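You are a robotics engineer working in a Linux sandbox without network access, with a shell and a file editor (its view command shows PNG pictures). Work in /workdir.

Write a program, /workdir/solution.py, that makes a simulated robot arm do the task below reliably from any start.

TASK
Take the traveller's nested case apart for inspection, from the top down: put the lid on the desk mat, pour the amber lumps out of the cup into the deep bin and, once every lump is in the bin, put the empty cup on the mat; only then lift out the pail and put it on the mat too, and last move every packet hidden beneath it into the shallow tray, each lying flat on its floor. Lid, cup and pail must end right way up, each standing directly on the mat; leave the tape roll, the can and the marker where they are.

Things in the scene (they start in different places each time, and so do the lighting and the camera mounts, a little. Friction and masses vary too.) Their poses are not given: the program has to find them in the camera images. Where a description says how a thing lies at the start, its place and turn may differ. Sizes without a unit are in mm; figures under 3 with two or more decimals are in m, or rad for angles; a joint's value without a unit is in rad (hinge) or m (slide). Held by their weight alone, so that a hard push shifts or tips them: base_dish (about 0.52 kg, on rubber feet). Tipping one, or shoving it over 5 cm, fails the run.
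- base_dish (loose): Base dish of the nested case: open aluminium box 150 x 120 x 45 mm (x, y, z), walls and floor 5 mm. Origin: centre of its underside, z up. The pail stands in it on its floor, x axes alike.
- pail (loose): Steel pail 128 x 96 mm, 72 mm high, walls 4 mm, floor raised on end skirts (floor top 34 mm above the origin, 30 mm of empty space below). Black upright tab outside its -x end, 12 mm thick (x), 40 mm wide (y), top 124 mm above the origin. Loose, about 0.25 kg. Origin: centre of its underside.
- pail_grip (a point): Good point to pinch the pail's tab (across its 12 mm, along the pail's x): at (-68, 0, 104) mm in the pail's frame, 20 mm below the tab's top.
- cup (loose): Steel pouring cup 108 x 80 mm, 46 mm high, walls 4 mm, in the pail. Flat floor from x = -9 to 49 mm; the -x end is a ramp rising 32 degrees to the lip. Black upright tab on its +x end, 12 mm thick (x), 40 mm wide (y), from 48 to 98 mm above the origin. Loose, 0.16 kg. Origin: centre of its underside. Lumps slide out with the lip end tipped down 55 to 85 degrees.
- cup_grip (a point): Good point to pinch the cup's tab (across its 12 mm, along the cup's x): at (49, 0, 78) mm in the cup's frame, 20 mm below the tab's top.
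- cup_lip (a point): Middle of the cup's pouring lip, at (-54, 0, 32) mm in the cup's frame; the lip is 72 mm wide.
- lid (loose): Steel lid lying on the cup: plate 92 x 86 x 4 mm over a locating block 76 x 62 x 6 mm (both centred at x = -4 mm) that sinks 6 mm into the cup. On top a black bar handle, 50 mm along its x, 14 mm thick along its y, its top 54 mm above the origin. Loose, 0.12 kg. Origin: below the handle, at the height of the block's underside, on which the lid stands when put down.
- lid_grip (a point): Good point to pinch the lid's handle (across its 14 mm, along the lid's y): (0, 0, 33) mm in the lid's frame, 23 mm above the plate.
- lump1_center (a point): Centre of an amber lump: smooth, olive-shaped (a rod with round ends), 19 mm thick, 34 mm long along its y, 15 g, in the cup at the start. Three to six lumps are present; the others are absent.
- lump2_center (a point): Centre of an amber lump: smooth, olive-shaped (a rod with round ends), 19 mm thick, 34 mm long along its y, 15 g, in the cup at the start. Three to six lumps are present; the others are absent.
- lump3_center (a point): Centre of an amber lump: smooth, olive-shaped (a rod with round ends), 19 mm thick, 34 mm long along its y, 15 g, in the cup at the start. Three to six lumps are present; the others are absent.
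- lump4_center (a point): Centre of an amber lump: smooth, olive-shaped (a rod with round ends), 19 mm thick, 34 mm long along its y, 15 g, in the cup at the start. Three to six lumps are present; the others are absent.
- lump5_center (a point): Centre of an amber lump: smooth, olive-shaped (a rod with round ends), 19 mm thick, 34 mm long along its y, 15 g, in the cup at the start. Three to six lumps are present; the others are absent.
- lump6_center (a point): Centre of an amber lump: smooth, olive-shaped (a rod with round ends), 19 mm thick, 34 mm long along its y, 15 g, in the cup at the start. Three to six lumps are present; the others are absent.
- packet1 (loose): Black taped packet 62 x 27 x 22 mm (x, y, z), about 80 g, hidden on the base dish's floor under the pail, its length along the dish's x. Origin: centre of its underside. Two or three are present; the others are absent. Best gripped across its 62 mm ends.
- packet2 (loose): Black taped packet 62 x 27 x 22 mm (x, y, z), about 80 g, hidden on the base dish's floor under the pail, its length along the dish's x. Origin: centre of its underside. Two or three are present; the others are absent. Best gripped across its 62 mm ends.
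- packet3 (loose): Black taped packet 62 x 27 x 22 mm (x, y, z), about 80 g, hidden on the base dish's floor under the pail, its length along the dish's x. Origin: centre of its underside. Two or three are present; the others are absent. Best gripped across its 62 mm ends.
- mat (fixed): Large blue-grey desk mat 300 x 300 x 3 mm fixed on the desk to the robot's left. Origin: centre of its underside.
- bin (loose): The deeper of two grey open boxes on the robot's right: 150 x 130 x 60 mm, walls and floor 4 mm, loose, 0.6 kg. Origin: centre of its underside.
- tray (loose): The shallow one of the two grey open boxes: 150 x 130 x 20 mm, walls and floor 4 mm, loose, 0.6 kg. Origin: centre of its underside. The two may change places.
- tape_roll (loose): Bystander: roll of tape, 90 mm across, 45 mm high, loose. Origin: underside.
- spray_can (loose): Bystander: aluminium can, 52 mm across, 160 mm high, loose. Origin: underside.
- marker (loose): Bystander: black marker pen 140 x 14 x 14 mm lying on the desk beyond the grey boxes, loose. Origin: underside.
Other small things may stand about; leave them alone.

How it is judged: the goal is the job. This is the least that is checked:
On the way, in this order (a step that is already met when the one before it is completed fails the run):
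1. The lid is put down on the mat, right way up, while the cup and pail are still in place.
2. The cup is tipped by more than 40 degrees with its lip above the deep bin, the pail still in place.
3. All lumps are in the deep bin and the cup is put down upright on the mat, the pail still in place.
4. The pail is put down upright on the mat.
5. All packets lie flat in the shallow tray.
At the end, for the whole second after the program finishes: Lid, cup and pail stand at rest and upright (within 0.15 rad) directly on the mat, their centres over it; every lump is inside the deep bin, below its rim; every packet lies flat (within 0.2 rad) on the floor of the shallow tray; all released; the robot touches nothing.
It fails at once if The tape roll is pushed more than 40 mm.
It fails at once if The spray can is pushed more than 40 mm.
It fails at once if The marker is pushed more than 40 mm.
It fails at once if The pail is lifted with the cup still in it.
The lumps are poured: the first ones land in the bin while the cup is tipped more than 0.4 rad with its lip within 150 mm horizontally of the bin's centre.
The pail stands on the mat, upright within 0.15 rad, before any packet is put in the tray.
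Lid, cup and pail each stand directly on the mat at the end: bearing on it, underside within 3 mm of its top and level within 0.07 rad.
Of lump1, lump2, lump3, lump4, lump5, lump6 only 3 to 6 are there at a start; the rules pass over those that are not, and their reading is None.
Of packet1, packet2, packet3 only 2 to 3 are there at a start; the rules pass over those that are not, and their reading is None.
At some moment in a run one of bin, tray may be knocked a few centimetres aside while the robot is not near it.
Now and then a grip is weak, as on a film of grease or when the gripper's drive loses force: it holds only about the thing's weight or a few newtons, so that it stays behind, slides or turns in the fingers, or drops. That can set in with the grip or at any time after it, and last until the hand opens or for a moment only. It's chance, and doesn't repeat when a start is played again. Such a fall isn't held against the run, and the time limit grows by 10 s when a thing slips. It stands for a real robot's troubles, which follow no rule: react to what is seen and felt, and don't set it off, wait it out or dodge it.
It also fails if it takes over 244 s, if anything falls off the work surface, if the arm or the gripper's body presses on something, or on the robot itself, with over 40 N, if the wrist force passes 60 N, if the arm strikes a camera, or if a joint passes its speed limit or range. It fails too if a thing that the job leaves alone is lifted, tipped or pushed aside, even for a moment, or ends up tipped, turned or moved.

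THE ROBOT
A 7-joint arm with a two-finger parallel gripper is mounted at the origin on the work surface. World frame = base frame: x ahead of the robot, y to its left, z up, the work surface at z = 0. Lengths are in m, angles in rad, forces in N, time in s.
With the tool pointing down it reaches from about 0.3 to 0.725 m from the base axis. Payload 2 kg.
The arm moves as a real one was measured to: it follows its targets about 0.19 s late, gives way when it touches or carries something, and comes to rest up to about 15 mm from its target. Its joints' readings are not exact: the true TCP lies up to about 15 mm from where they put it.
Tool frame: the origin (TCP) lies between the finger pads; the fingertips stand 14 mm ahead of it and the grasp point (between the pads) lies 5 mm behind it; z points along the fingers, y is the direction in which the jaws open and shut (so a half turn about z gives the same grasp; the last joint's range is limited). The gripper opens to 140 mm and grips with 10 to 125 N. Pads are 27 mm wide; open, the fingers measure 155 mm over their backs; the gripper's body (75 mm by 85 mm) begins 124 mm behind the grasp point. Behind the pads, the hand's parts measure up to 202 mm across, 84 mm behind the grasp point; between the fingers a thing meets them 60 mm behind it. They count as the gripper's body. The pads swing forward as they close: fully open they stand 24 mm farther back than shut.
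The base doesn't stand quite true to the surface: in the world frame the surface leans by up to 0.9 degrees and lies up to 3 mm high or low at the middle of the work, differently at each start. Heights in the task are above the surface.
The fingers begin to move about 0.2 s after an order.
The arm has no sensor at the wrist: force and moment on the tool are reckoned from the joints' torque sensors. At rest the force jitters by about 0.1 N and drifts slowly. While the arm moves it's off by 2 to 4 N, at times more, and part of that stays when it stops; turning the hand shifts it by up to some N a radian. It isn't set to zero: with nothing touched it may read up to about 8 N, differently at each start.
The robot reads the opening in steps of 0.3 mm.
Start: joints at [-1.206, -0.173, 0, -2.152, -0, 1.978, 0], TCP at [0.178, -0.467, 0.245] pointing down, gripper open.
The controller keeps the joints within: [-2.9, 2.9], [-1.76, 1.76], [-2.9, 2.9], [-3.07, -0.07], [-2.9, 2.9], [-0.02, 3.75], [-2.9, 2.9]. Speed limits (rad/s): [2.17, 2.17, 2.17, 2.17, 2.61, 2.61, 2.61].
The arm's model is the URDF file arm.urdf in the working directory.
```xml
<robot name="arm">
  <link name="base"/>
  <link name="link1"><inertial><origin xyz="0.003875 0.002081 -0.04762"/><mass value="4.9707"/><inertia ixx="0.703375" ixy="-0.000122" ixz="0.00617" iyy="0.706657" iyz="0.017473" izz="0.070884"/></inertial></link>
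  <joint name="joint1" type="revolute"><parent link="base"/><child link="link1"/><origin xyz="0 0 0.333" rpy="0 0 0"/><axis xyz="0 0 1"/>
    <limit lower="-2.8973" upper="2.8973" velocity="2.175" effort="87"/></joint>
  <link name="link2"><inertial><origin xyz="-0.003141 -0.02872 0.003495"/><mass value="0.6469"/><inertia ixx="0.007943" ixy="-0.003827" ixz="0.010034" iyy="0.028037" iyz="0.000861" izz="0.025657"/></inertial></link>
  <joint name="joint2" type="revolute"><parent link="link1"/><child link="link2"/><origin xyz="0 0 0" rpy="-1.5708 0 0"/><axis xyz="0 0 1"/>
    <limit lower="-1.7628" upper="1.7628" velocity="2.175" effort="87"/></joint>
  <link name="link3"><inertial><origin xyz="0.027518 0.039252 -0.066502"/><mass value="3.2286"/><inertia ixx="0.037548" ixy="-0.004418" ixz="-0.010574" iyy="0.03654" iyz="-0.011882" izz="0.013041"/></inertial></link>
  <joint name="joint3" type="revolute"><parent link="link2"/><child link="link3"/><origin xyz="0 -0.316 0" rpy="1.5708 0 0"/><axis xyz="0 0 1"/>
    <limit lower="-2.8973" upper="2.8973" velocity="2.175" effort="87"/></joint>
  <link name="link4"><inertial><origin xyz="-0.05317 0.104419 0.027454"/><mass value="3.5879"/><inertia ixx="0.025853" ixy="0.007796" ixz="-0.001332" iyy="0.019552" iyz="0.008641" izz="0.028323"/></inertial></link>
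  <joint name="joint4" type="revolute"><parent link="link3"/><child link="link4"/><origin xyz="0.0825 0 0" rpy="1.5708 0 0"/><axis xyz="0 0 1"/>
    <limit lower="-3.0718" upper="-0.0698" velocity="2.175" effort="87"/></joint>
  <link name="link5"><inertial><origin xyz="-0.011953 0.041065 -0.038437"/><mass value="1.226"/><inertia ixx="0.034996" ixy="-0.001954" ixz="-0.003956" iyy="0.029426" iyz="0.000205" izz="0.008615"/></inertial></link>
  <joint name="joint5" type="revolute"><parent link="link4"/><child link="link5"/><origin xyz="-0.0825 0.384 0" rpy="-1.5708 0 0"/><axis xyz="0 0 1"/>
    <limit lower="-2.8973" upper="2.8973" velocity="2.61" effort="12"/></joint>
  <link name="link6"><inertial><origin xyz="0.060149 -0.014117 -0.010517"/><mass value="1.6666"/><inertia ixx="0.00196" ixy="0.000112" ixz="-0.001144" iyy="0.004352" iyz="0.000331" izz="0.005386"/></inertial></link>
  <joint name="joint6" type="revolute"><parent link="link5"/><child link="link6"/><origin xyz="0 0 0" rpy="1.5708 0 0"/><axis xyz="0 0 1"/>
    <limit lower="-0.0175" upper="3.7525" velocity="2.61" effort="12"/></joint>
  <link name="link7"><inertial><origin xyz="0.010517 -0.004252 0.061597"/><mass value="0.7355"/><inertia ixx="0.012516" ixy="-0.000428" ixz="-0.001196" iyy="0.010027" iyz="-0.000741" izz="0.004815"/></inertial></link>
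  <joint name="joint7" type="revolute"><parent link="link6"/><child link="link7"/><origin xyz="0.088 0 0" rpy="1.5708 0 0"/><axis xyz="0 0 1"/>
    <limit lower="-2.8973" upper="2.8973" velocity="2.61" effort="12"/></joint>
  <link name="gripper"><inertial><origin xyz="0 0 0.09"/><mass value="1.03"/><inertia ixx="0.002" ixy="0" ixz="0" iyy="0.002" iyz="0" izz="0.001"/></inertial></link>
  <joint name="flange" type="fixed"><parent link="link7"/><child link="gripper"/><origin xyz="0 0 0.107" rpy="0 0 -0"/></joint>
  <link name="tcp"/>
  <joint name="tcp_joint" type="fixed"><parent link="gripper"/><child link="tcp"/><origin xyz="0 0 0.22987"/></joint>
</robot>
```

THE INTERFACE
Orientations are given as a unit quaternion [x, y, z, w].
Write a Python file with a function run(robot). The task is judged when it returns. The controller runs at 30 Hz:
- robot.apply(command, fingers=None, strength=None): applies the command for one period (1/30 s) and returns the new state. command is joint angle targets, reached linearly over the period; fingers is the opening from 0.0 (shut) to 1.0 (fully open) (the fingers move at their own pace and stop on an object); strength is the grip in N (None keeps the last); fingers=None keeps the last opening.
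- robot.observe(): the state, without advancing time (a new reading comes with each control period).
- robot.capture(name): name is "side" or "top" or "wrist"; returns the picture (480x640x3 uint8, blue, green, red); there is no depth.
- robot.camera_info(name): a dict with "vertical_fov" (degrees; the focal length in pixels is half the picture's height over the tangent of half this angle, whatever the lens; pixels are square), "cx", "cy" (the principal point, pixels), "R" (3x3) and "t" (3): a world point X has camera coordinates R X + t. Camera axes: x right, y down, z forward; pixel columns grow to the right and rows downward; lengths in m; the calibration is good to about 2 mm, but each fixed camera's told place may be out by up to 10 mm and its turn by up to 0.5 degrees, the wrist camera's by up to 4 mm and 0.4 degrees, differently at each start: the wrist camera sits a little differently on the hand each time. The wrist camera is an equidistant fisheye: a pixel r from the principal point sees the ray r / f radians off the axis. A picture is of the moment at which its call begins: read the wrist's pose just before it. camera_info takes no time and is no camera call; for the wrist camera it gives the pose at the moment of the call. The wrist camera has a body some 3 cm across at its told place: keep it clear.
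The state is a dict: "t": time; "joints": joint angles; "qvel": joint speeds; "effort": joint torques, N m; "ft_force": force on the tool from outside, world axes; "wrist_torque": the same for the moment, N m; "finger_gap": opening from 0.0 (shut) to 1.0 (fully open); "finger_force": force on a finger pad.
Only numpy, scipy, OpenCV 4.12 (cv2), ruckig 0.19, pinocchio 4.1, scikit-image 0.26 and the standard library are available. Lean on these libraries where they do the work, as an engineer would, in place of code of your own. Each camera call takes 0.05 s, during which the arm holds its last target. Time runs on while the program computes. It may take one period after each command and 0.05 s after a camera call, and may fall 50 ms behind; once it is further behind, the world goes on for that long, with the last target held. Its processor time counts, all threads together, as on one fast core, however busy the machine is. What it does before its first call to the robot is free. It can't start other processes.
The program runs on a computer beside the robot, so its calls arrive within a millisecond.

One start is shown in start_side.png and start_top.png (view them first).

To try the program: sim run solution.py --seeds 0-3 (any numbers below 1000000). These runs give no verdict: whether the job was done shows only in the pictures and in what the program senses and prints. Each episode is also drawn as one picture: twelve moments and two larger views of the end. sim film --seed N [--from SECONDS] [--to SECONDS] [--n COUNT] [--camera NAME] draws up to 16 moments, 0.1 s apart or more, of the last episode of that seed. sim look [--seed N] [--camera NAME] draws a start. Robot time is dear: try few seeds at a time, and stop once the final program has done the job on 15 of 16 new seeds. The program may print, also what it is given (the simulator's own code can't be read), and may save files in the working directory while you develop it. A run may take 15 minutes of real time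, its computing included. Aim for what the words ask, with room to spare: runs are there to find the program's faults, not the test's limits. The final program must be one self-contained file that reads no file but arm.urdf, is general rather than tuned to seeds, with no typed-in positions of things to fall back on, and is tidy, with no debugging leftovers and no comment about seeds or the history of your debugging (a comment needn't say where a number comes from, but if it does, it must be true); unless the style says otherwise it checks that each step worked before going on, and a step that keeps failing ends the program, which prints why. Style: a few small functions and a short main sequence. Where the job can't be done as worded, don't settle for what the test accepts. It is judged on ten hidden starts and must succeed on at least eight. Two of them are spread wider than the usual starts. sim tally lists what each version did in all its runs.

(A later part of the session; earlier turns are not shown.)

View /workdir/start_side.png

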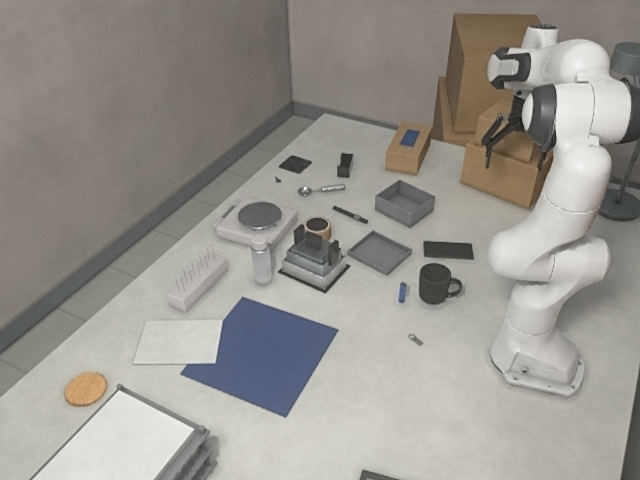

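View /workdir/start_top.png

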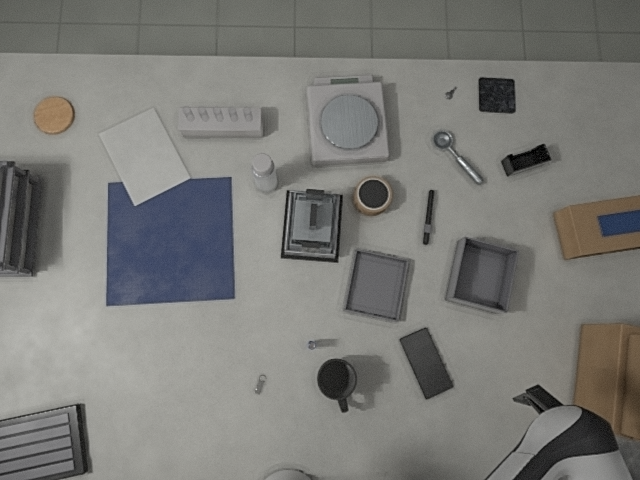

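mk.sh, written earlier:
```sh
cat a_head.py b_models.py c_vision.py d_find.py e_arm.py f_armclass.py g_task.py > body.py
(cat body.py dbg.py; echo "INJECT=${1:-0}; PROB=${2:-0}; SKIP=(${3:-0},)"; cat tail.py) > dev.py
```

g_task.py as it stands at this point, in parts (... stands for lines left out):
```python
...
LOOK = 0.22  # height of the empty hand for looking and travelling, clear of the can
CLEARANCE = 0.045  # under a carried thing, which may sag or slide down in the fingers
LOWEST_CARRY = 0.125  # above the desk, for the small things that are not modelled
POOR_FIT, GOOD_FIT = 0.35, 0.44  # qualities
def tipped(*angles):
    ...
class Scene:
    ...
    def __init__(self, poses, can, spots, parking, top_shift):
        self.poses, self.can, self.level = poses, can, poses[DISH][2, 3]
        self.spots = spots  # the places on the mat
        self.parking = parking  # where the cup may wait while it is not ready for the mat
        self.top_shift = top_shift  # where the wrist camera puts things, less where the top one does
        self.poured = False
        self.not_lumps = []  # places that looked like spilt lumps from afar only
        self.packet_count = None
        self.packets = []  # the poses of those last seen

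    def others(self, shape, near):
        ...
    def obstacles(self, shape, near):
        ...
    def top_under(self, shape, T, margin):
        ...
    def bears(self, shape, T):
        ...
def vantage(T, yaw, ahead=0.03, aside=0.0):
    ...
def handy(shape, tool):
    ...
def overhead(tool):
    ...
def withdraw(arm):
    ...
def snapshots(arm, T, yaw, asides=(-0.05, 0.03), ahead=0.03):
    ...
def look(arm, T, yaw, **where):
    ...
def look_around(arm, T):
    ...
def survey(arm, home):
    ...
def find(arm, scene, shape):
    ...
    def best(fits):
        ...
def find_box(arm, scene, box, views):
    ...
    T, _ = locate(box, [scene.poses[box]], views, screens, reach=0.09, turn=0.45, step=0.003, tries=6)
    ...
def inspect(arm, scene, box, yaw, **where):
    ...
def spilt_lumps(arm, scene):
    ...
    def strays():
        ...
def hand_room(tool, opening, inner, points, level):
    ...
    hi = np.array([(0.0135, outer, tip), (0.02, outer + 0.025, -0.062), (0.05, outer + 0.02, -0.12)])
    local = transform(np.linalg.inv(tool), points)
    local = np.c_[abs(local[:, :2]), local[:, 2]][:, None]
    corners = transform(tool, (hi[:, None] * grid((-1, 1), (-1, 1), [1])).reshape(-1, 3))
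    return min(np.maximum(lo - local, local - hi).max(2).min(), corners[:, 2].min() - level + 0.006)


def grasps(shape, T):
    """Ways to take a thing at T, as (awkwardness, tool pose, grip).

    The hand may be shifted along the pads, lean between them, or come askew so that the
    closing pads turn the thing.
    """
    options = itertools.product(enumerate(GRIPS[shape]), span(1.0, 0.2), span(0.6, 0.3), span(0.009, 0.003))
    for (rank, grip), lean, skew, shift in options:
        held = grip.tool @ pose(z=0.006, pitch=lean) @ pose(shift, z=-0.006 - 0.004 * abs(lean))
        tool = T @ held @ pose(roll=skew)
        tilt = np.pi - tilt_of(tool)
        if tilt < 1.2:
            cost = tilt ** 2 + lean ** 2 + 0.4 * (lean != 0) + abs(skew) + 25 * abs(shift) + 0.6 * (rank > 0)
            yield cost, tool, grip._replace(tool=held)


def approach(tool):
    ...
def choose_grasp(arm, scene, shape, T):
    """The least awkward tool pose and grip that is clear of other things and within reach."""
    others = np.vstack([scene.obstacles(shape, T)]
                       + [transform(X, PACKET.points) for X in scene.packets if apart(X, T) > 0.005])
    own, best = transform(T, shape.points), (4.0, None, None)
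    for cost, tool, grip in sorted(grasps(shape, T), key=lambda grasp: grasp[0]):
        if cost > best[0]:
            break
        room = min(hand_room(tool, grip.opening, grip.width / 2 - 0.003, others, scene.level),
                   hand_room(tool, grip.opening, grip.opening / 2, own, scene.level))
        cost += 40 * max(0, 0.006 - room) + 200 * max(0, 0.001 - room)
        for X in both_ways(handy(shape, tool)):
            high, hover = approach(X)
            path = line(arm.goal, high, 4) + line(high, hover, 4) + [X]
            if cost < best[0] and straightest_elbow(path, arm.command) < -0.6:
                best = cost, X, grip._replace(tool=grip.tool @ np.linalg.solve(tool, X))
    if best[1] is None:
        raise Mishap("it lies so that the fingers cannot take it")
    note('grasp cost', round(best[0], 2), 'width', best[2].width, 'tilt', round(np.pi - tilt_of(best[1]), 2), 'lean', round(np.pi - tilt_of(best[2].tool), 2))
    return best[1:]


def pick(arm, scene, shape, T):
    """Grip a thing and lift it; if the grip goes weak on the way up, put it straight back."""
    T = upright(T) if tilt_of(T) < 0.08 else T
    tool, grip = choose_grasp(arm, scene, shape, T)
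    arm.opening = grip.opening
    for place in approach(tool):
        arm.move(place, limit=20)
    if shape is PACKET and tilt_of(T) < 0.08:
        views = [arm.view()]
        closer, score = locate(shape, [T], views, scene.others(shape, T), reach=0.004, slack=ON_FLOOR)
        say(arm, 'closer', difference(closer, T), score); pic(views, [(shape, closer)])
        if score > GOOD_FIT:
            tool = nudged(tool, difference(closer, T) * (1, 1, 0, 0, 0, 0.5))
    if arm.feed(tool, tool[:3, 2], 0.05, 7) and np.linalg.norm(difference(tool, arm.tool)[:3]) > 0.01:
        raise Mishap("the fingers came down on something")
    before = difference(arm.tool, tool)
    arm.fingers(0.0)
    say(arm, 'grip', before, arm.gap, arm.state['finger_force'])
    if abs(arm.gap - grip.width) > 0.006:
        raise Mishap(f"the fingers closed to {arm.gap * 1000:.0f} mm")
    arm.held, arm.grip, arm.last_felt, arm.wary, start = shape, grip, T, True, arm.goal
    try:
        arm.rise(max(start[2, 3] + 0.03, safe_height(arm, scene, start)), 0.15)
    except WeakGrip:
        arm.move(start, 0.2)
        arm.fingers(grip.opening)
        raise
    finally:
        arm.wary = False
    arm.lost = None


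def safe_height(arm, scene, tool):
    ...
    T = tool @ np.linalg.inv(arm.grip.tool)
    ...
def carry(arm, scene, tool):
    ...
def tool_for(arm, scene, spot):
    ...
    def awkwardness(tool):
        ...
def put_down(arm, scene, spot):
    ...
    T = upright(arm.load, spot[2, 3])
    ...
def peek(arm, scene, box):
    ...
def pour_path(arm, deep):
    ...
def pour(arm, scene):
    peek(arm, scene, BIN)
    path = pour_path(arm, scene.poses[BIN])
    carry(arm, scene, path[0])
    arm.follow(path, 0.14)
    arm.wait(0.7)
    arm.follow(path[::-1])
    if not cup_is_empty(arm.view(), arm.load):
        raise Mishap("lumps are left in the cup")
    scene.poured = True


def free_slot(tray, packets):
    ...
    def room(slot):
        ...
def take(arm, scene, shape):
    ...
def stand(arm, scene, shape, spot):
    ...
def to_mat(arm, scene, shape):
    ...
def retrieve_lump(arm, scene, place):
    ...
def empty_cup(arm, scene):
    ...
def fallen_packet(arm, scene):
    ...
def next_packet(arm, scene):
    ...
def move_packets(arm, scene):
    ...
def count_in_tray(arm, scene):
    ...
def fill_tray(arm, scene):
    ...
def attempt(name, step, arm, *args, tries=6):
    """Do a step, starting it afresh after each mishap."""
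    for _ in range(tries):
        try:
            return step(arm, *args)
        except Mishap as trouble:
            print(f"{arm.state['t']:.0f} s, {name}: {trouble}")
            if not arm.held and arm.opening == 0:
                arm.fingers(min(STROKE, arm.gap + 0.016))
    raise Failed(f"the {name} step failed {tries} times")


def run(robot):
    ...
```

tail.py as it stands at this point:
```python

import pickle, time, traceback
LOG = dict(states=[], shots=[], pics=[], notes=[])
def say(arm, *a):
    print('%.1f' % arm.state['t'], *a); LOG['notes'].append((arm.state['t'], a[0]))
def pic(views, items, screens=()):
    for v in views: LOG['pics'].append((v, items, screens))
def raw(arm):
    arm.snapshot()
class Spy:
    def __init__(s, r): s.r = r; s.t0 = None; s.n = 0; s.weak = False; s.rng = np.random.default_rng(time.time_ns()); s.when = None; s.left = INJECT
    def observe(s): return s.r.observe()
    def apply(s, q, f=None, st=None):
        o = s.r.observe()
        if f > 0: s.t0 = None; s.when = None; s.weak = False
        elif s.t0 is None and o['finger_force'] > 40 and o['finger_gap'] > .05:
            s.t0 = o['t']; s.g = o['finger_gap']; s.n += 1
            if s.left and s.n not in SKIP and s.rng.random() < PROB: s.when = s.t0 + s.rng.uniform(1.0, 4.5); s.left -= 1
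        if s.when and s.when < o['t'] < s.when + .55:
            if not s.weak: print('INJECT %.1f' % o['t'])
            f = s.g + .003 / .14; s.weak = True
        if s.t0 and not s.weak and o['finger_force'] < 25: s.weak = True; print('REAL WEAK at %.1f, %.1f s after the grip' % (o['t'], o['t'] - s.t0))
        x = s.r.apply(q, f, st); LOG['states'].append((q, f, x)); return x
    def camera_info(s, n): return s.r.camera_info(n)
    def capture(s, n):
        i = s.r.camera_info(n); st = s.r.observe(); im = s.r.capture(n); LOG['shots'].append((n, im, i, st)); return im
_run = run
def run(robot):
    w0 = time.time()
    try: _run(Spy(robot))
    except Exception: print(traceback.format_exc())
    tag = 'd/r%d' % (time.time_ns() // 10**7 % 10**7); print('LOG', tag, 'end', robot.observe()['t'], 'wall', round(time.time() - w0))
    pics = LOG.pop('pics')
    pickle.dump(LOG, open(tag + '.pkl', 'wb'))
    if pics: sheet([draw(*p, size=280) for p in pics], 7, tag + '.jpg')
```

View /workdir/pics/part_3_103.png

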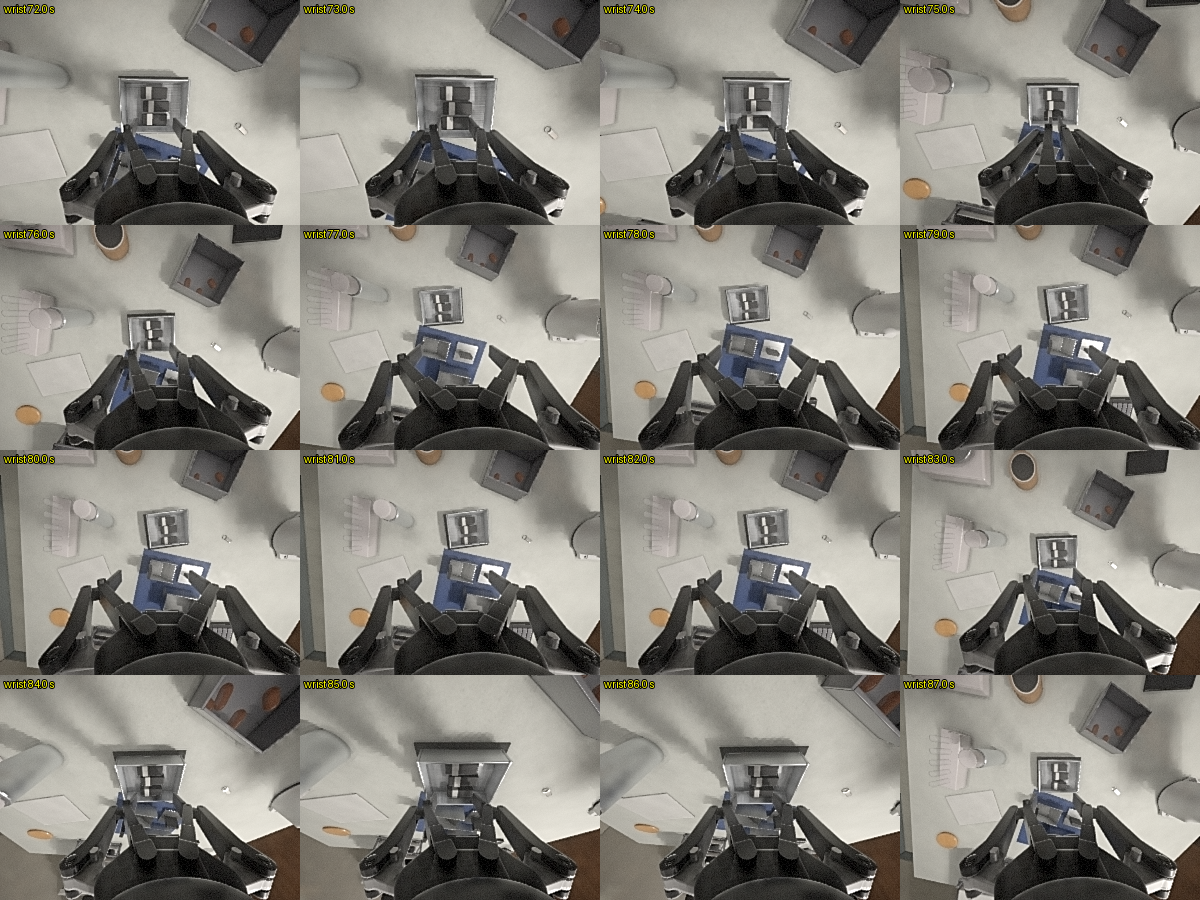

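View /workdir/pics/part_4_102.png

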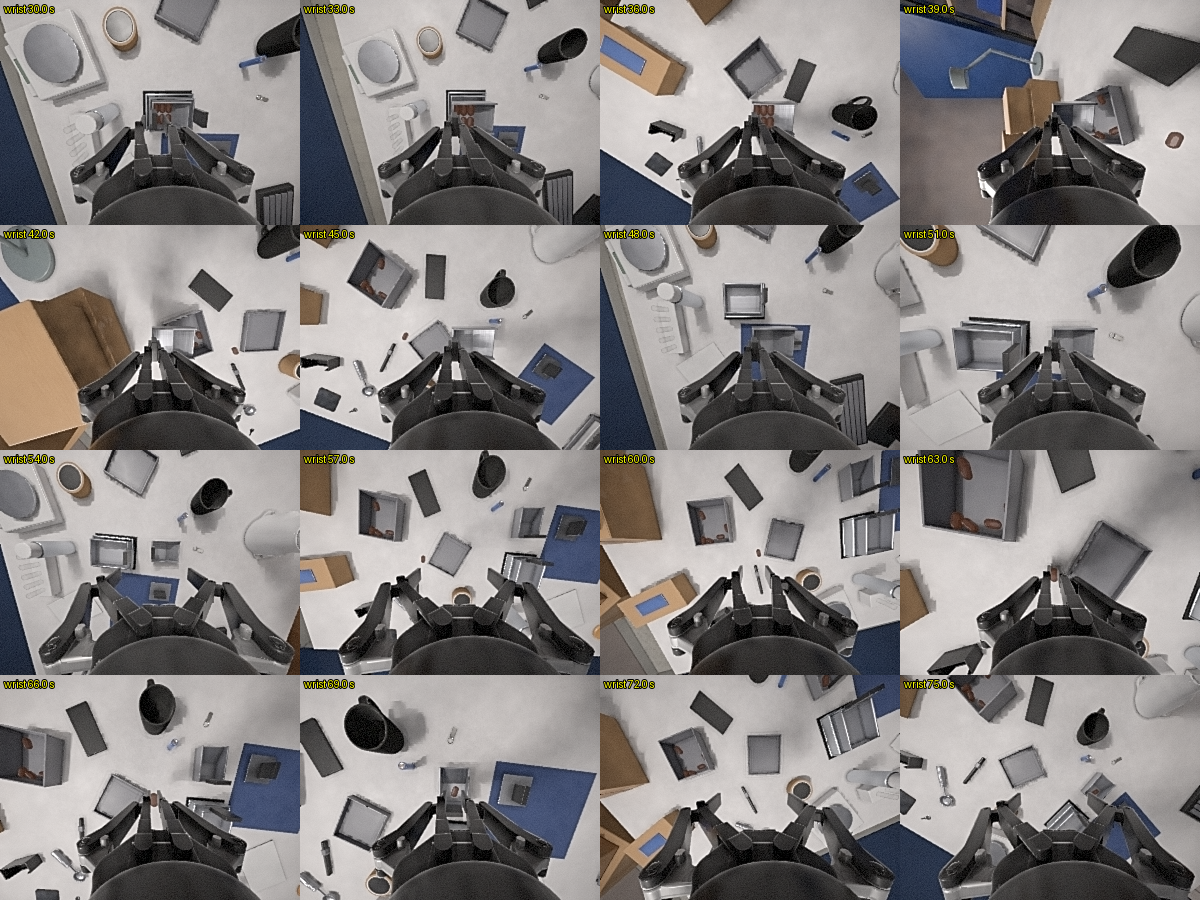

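```bash
cd /workdir && sim film --seed 102 --from 37.6 --to 39.1 --n 16 --camera wrist; sim film --seed 103 --from 73.2 --to 74.8 --n 4 --camera wrist;  sim film --seed 103 --from 80 --to 85 --n 4 --camera wrist
```

```text
picture: /workdir/pics/part_5_102.png
picture: /workdir/pics/part_6_103.png
picture: /workdir/pics/part_7_103.png
```

View /workdir/pics/part_5_102.png

View /workdir/pics/part_6_103.png

View /workdir/pics/part_7_103.png

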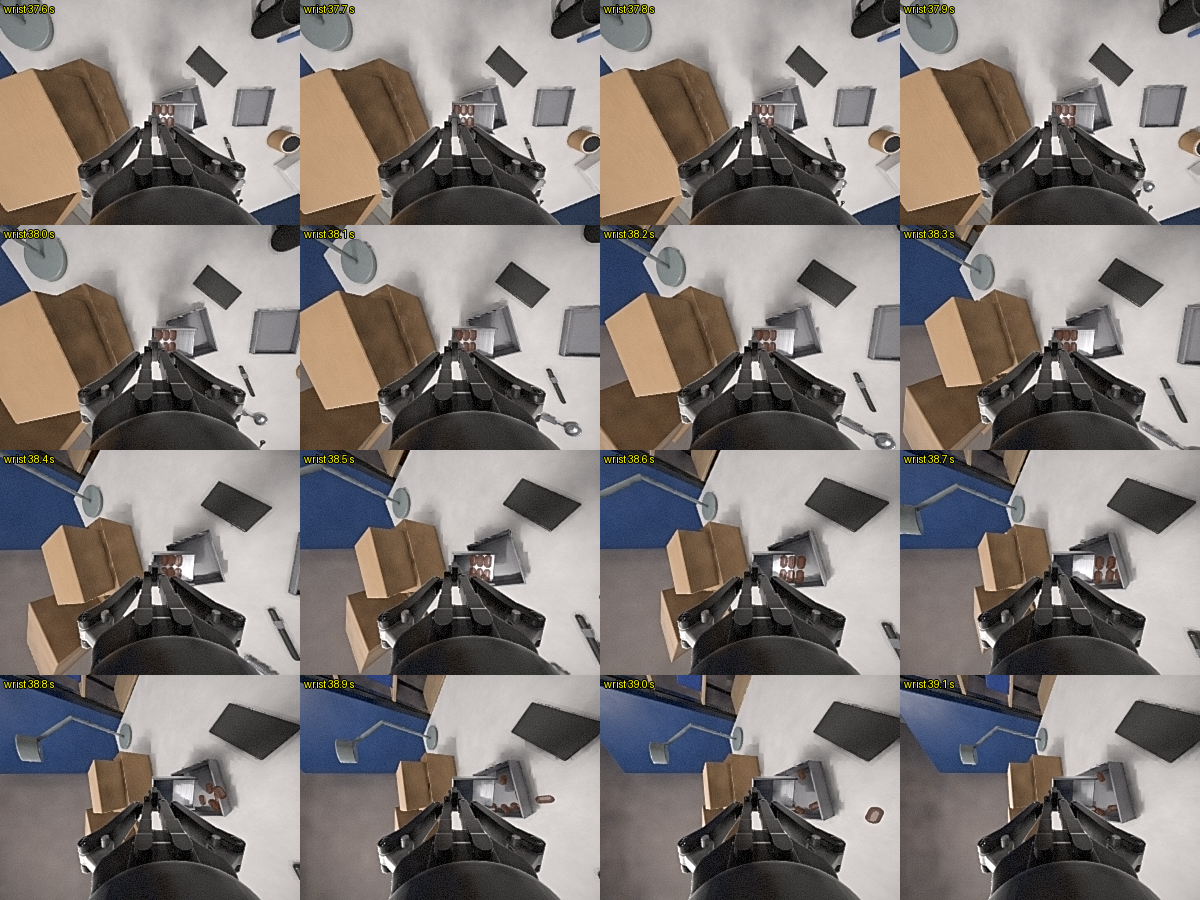

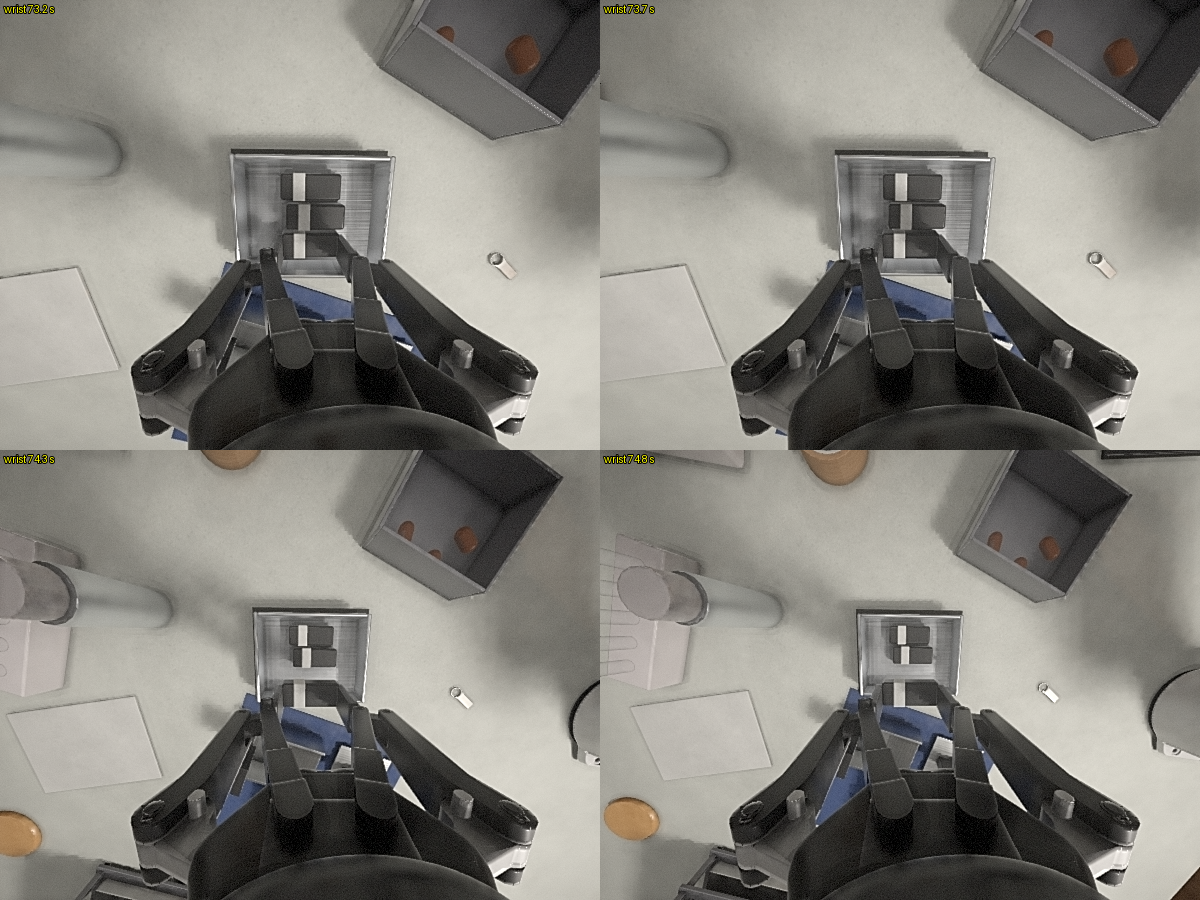

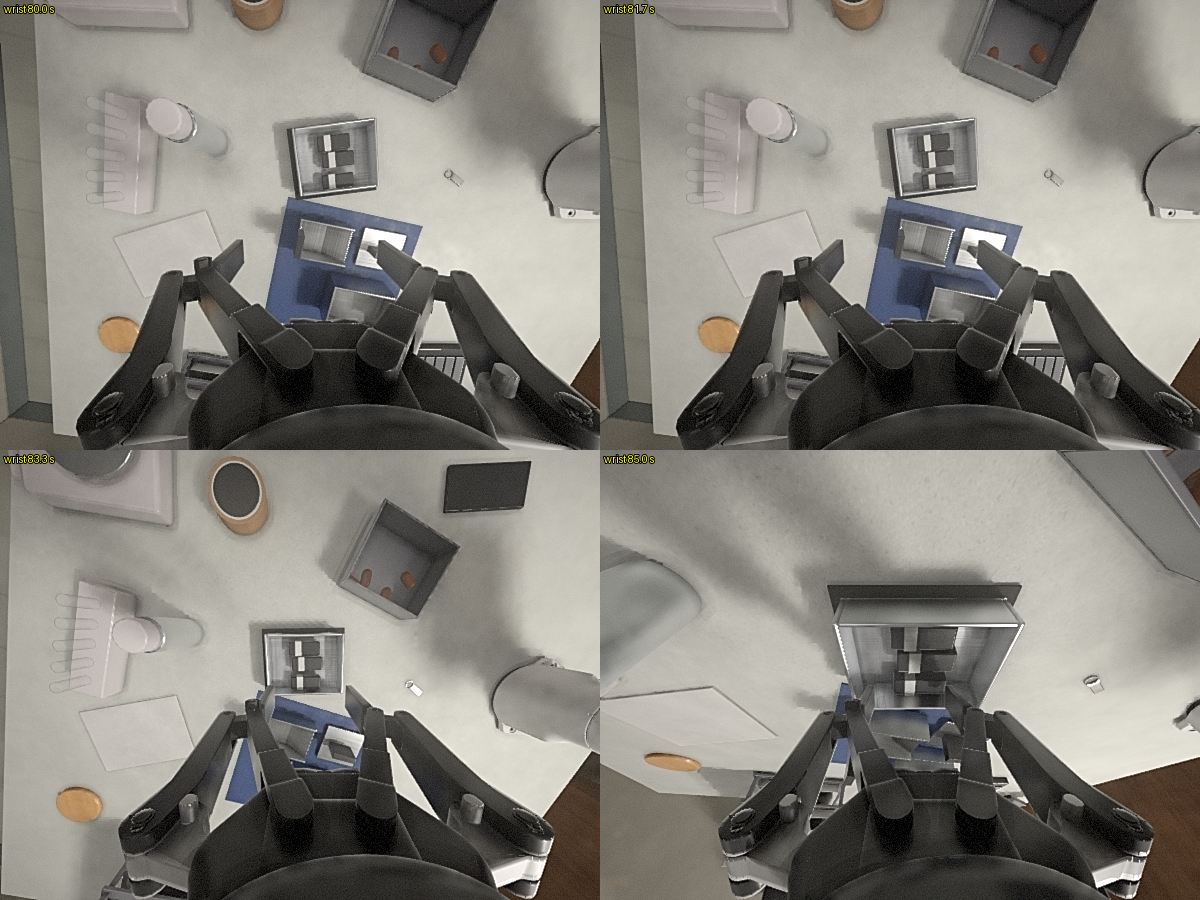

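```bash
cd /workdir && python3 - <<'E'
def sub(f,a,b):
    s=open(f).read(); assert s.count(a)==1,(f,a,s.count(a)); open(f,'w').write(s.replace(a,b))
sub('g_task.py','''    arm.follow(path, 0.14)
    arm.wait(0.7)
''','''    arm.follow(path[:5], 0.14)
    arm.follow(path[5:], 0.022)  # slowly, or the lumps rush out together and bounce off each other
    arm.wait(0.5)
''')
sub('g_task.py','''def grasps(shape, T):''','''def righted(shape, T):
    """The poses as which a thing at T may be handled: a packet let go a little rolled falls flat."""
    if shape is not PACKET:
        return [T]
    either_face = (T, T @ pose(z=0.022, roll=np.pi))
    return [X @ pose(z=0.011, roll=-np.arctan2(X[2, 1], X[2, 2]).clip(-0.6, 0.6)) @ pose(z=-0.011) for X in either_face]


def grasps(shape, T):''')
sub('g_task.py','''    options = itertools.product(enumerate(GRIPS[shape]), span(1.0, 0.2), span(0.6, 0.3), span(0.009, 0.003))
    for (rank, grip), lean, skew, shift in options:''','''    variations = grid(span(1.0, 0.2), span(0.6, 0.3), span(0.009, 0.003))
    for X, (rank, grip), (lean, skew, shift) in itertools.product(righted(shape, T), enumerate(GRIPS[shape]), variations):'''.replace('''    for X, (rank, grip), (lean, skew, shift) in itertools.product(righted(shape, T), enumerate(GRIPS[shape]), variations):''','''    options = itertools.product(righted(shape, T), enumerate(GRIPS[shape]), variations)
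    for X, (rank, grip), (lean, skew, shift) in options:'''))
sub('g_task.py','tool = T @ held @ pose(roll=skew)','tool = X @ held @ pose(roll=skew)')
sub('g_task.py','''        cost += 40 * max(0, 0.006 - room) + 200 * max(0, 0.001 - room)
''','''        cost += 40 * max(0, 0.006 - room) + 200 * max(0, 0.001 - room)
        cost += 0.5 * sum(apart(X, tool) < 0.02 and X[:3, 2] @ tool[:3, 2] > 0.96 for X in scene.blocked)
''')
sub('g_task.py','''        raise Mishap("the fingers came down on something")''','''        scene.blocked.append(tool)
        note('short by', difference(tool, arm.tool)[:3], arm.state['ft_force'])
        raise Mishap("the fingers came down on something")''')
sub('g_task.py','''        self.poured = False
        self.not''','''        self.blocked = []  # tool poses that the fingers could not get down to
        self.poured = False
        self.not''')
sub('g_task.py','''        arm.wary = False
    arm.lost = None''','''        arm.wary = False
    arm.lost, scene.blocked = None, []''')
sub('g_task.py','tries=6):\n    """Do a step','tries=8):\n    """Do a step')
sub('tail.py','s.left and s.n not in SKIP and','s.left and s.g > .35 and')
sub('tail.py','uniform(1.0, 4.5)','uniform(1.2, 3.6)')
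E
sh mk.sh 3 0.8; sim run dev.py --seeds 103-106 > o.txt 2>&1; grep -v "band\|pinned\| find \|parking" o.txt
```

```text
seed 103: ran (137.44 s, 9.51 s of it while the program computed)
  peaks (forces smoothed over 0.04 s; joint_speed as a share of its limit): {'wrist_N': 10.37, 'joint_speed': 0.53}
  printed:
    6.6 case (507.0 102.6 -0.0 yaw 0.353 tilt 0.001) (522.3 80.8 -4.8 yaw 0.328 tilt 0.004) 0.5167452482102226 [-0.0023  0.0016 -0.0001]
        grasp cost 0.0 width 0.014 tilt 0.0 lean 0.0
    14.1 grip [ 0.0002 -0.0001 -0.0009 -0.0001  0.0013 -0.001 ] 0.012539999999999999 59.60594613217836
    19.4 touch [ 0.0015  0.0006 -0.0017  0.0026 -0.0037 -0.0003]
        grasp cost 0.0 width 0.012 tilt 0.0 lean 0.0
    31.0 grip [ 0.0001 -0.0002 -0.0008 -0.0003  0.0009  0.0013] 0.01089 58.717249631881714
    34.1 box (422.8 -141.6 0.8 yaw -0.141 tilt 0.001) 0.6470434085852435
    53.7 touch [ 0.0003  0.0003 -0.0007  0.0021 -0.0006  0.0008]
        grasp cost 0.0 width 0.012 tilt 0.0 lean 0.0
    63.8 grip [ 0.0002 -0.0003 -0.001  -0.0004  0.0017  0.0009] 0.010559999999999998 60.99456310272217
    69.7 touch [ 0.003   0.0034 -0.001   0.0108 -0.0105 -0.0019]
    77.0 box (521.9 80.1 1.5 yaw 0.328 tilt 0.005) 0.7512827819430983
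    77.0 packets (509.6 108.6 6.5 yaw 0.350 tilt 0.000) (516.6 79.0 6.5 yaw 0.306 tilt 0.000) (532.0 51.7 6.5 yaw 0.282 tilt 0.000)
        grasp cost 0.12 width 0.062 tilt 0.0 lean 0.0
    79.2 closer [-0.0027  0.0016 -0.     -0.     -0.     -0.0036] 0.5590352444232972
    81.2 grip [-0.0002  0.0001 -0.0013 -0.0007  0.0012  0.0012] 0.05907 61.337365021099686
    INJECT 84.7
    84.9 box (535.5 -398.1 -8.6 yaw 0.241 tilt 0.002) 0.8419681740952684
    86.1 box (537.7 -393.5 1.4 yaw 0.239 tilt 0.001) 0.8119288492364948
    89.9 touch [ 0.0006 -0.0003 -0.0012 -0.0019 -0.0011 -0.0003]
    95.7 box (522.1 80.3 2.9 yaw 0.328 tilt 0.006) 0.7396931933873953
    95.7 packets (517.0 78.0 7.9 yaw 0.347 tilt 0.000) (531.2 53.8 7.9 yaw 0.316 tilt 0.000)
        grasp cost 0.16 width 0.062 tilt 0.0 lean 0.0
    98.2 closer [-0.0024  0.0008 -0.     -0.     -0.      0.0081] 0.5096316607687758
    100.2 grip [-0.0001 -0.0002 -0.0013 -0.0006  0.0013  0.0019] 0.05907 61.61137537754257
    INJECT 102.1
    104.1 box (537.8 -393.5 1.4 yaw 0.239 tilt 0.001) 0.8023370137425507
    107.8 touch [ 0.0003 -0.0006  0.0011 -0.0028 -0.0005  0.0003]
    113.6 box (521.7 80.1 1.0 yaw 0.330 tilt 0.004) 0.7450391760047194
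    113.6 packets (532.2 50.9 6.0 yaw 0.333 tilt 0.000)
        grasp cost 0.0 width 0.062 tilt 0.0 lean 0.0
    115.9 closer [-0.0022  0.0003 -0.      0.     -0.      0.0241] 0.5518540531189182
    118.0 grip [-0.0001 -0.0001 -0.0013 -0.0005  0.0012  0.0017] 0.05907 61.268611976411194
    121.7 box (537.6 -393.5 1.0 yaw 0.239 tilt 0.001) 0.8077548365203702
    125.2 touch [ 0.0006 -0.0004 -0.0009 -0.0021 -0.0013 -0.0003]
    131.0 box (521.9 80.2 1.8 yaw 0.329 tilt 0.006) 0.7584784075472492
    131.0 packets
    135.5 box (538.3 -400.3 0.4 yaw 0.240 tilt 0.001) 0.6816531540448791
    135.5 final (-39.0 2.8 4.0 yaw -1.593 tilt 0.000) (45.6 1.0 4.0 yaw -1.625 tilt 0.000) (2.6 2.2 4.0 yaw -1.595 tilt 0.000)
    Done.
    LOG d/r2448339 end 135.8833 wall 404
seed 104: ran (154.62 s, 59.83 s of it while the program computed)
  peaks (forces smoothed over 0.04 s; joint_speed as a share of its limit): {'wrist_N': 29.61, 'joint_speed': 0.53}
  printed:
    6.2 case (519.8 -68.9 -0.1 yaw -0.390 tilt 0.000) (540.4 -84.1 -2.1 yaw -0.407 tilt 0.016) 0.5477154893419932 [-0.0022 -0.0011  0.0006]
        grasp cost 0.0 width 0.014 tilt 0.0 lean 0.0
    13.8 grip [ 0.0002 -0.     -0.0009  0.0001  0.0012 -0.0008] 0.012539999999999999 58.77512085873576
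    19.3 touch [ 0.002   0.0004  0.0014  0.0024 -0.0053 -0.0005]
        grasp cost 2.64 width 0.012 tilt 0.6 lean 0.0
        short by [ 0.0067 -0.003  -0.0256] [-5.6147  0.3497 13.144 ]
    40 s, cup: the fingers came down on something
        grasp cost 2.94 width 0.08 tilt 0.6 lean 0.0
        short by [0.0197 0.0207 0.0003] [-6.5498 -2.0424 11.364 ]
    51 s, cup: the fingers came down on something
        grasp cost 1.68 width 0.08 tilt 0.0 lean 0.0
        short by [-0.003  -0.0021 -0.0413] [-1.5023  1.2036 12.2787]
    67 s, cup: the fingers came down on something
        grasp cost 2.29 width 0.08 tilt 0.54 lean 1.0
    85.6 grip [-0.0012 -0.0001  0.0011  0.0021  0.0015  0.0008] 0.07821 62.075276893660885
    INJECT 87.0
    88 s, cup: it slipped out of the fingers
        grasp cost 2.29 width 0.08 tilt 0.54 lean 1.0
    102.4 grip [-0.0021  0.0001  0.0015  0.0016  0.0004  0.0005] 0.07821 62.201933660544455
    INJECT 103.6
    104 s, cup: it slipped out of the fingers
        grasp cost 2.26 width 0.08 tilt 0.51 lean 1.0
    120.3 grip [-0.0004  0.0005  0.0007  0.0036  0.0016  0.0008] 0.07854 62.06915617425693
    INJECT 121.7
    123 s, cup: it slipped out of the fingers
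    128 s, cup: it is nowhere to be seen
        grasp cost 3.12 width 0.012 tilt 0.97 lean 1.0
    152.7 grip [-0.0016  0.0012  0.003  -0.0012  0.0034 -0.0058] 0.00032999999999999994 8.770178232589387
    153 s, cup: the fingers closed to 0 mm
    Stopped: the cup step failed 8 times
    LOG d/r2464247 end 153.175 wall 561
seed 105: ran (119.93 s, 8.83 s of it while the program computed)
  peaks (forces smoothed over 0.04 s; joint_speed as a share of its limit): {'wrist_N': 9.07, 'joint_speed': 0.51}
  printed:
    7.0 case (564.7 62.5 0.0 yaw -0.113 tilt 0.001) (565.1 39.8 1.9 yaw -0.122 tilt 0.006) 0.5599962168013344 [0.0005 0.003  0.0006]
        grasp cost 0.0 width 0.014 tilt 0.0 lean 0.0
    14.4 grip [ 0.0002  0.     -0.0008 -0.0002  0.0011 -0.0008] 0.012539999999999999 59.1450171769667
    REAL WEAK at 17.2, 3.0 s after the grip
    19.7 touch [ 0.0017  0.0001 -0.002   0.0028 -0.0036 -0.0016]
        grasp cost 0.0 width 0.012 tilt 0.0 lean 0.0
    31.2 grip [ 0.     -0.0002 -0.0008 -0.0002  0.0008  0.0011] 0.010559999999999998 58.68952453136444
    34.2 box (531.6 -193.0 5.5 yaw 0.044 tilt 0.001) 0.7555951885063282
    35.7 box (531.8 -191.7 7.9 yaw 0.047 tilt 0.002) 0.7979129820659354
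    55.3 touch [ 0.0003  0.0002 -0.0013  0.001  -0.0014  0.0003]
        grasp cost 0.0 width 0.012 tilt 0.0 lean 0.0
    65.4 grip [ 0.0002 -0.0005 -0.0009 -0.0025  0.0013  0.0014] 0.01089 59.995678067207336
    70.9 touch [ 0.0019  0.0012 -0.0007  0.0035 -0.0061 -0.0013]
    78.2 box (565.4 39.6 6.1 yaw -0.121 tilt 0.001) 0.7429867063286761
    78.2 packets (563.1 8.5 11.1 yaw -0.118 tilt 0.000) (576.0 69.8 11.1 yaw -0.125 tilt 0.000)
        grasp cost 0.0 width 0.062 tilt 0.0 lean 0.0
    80.6 closer [-0.0028  0.0033 -0.     -0.      0.     -0.0394] 0.5268203051429773
    82.6 grip [-0.0001 -0.0002 -0.0012 -0.0017  0.0007 -0.0002] 0.05907 62.07702359184623
    INJECT 85.3
    86.4 box (514.6 -417.5 9.4 yaw 0.071 tilt 0.001) 0.799545983063806
    90.3 touch [ 0.0006 -0.0008 -0.0028 -0.0032 -0.001  -0.    ]
    96.0 box (565.7 39.8 6.7 yaw -0.121 tilt 0.001) 0.737915662379929
    96.0 packets (563.1 8.7 11.7 yaw -0.118 tilt 0.000)
        grasp cost 0.0 width 0.062 tilt 0.0 lean 0.0
    98.5 closer [-0.003   0.0009 -0.     -0.     -0.      0.0271] 0.5461837434380623
    100.5 grip [-0.0002 -0.0003 -0.0013 -0.0013  0.001   0.0023] 0.05907 61.57603281084448
    INJECT 103.1
    104.2 box (514.5 -417.6 9.2 yaw 0.071 tilt 0.001) 0.8266517033382338
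    108.0 touch [ 0.0003 -0.0009 -0.0025 -0.0039 -0.0001  0.0004]
    113.6 box (565.6 39.7 6.8 yaw -0.121 tilt 0.002) 0.7540889005573564
    113.6 packets
    117.9 box (513.4 -420.3 6.5 yaw 0.068 tilt 0.002) 0.6105872616171837
    117.9 final (-39.9 -2.3 4.0 yaw -1.551 tilt 0.000) (46.9 -3.0 4.0 yaw -1.587 tilt 0.000)
    Done.
    LOG d/r2444380 end 118.3917 wall 364
seed 106: ran (181.52 s, 74.3 s of it while the program computed)
  peaks (forces smoothed over 0.04 s; joint_speed as a share of its limit): {'wrist_N': 9.17, 'joint_speed': 0.56}
  printed:
    7.1 case (620.2 37.4 -0.0 yaw 0.187 tilt 0.001) (636.4 33.0 -0.5 yaw 0.170 tilt 0.022) 0.5432877859423246 [ 0.0001 -0.0002  0.001 ]
        grasp cost 0.0 width 0.014 tilt 0.0 lean 0.0
    14.7 grip [ 0.0002 -0.0001 -0.0008 -0.0003  0.0008 -0.0007] 0.012539999999999999 58.96693684092952
    20.7 touch [ 0.0011  0.0014 -0.0009  0.0039 -0.0033 -0.0007]
        grasp cost 0.0 width 0.012 tilt 0.0 lean 0.0
    34.8 grip [-0.0001  0.     -0.0007  0.0002  0.0006  0.0007] 0.01089 58.90828549861908
    39.1 box (416.9 -474.3 -0.4 yaw -0.115 tilt 0.002) 0.8305477188715755
    57.5 box (493.9 -445.1 -9.9 yaw -0.098 tilt 0.001) 0.6103981401763398
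    60.3 touch [ 0.0008  0.0005  0.0006  0.0029 -0.0018  0.0005]
    64 s, cup: it does not stand where it should
        grasp cost 2.72 width 0.08 tilt 0.96 lean 0.0
    85.3 grip [ 0.0029 -0.0004 -0.0034  0.0064  0.003   0.0032] 0.0 0.0
    85 s, cup: the fingers closed to 0 mm
        grasp cost 3.09 width 0.012 tilt 0.77 lean 0.8
    104.5 grip [ 0.0017 -0.0004 -0.0045  0.0052  0.0051  0.0036] 0.01023 59.24992561340332
    111.7 touch [ 0.0008 -0.0012  0.049   0.0149 -0.0063 -0.003 ]
    120 s, pail: it is nowhere to be seen
    128 s, pail: it is nowhere to be seen
    136 s, pail: it is nowhere to be seen
    142 s, pail: it is nowhere to be seen
    148 s, pail: it is nowhere to be seen
    155 s, pail: it is nowhere to be seen
    164 s, pail: it is nowhere to be seen
    173 s, pail: it is nowhere to be seen
    Stopped: the pail step failed 8 times
    LOG d/r2471641 end 180.0417 wall 648
seed 103 drawn, picture: /workdir/pics/film_46_103.png
seed 104 drawn, picture: /workdir/pics/film_46_104.png
seed 105 drawn, picture: /workdir/pics/film_46_105.png
seed 106 drawn, picture: /workdir/pics/film_46_106.png
4 run
```

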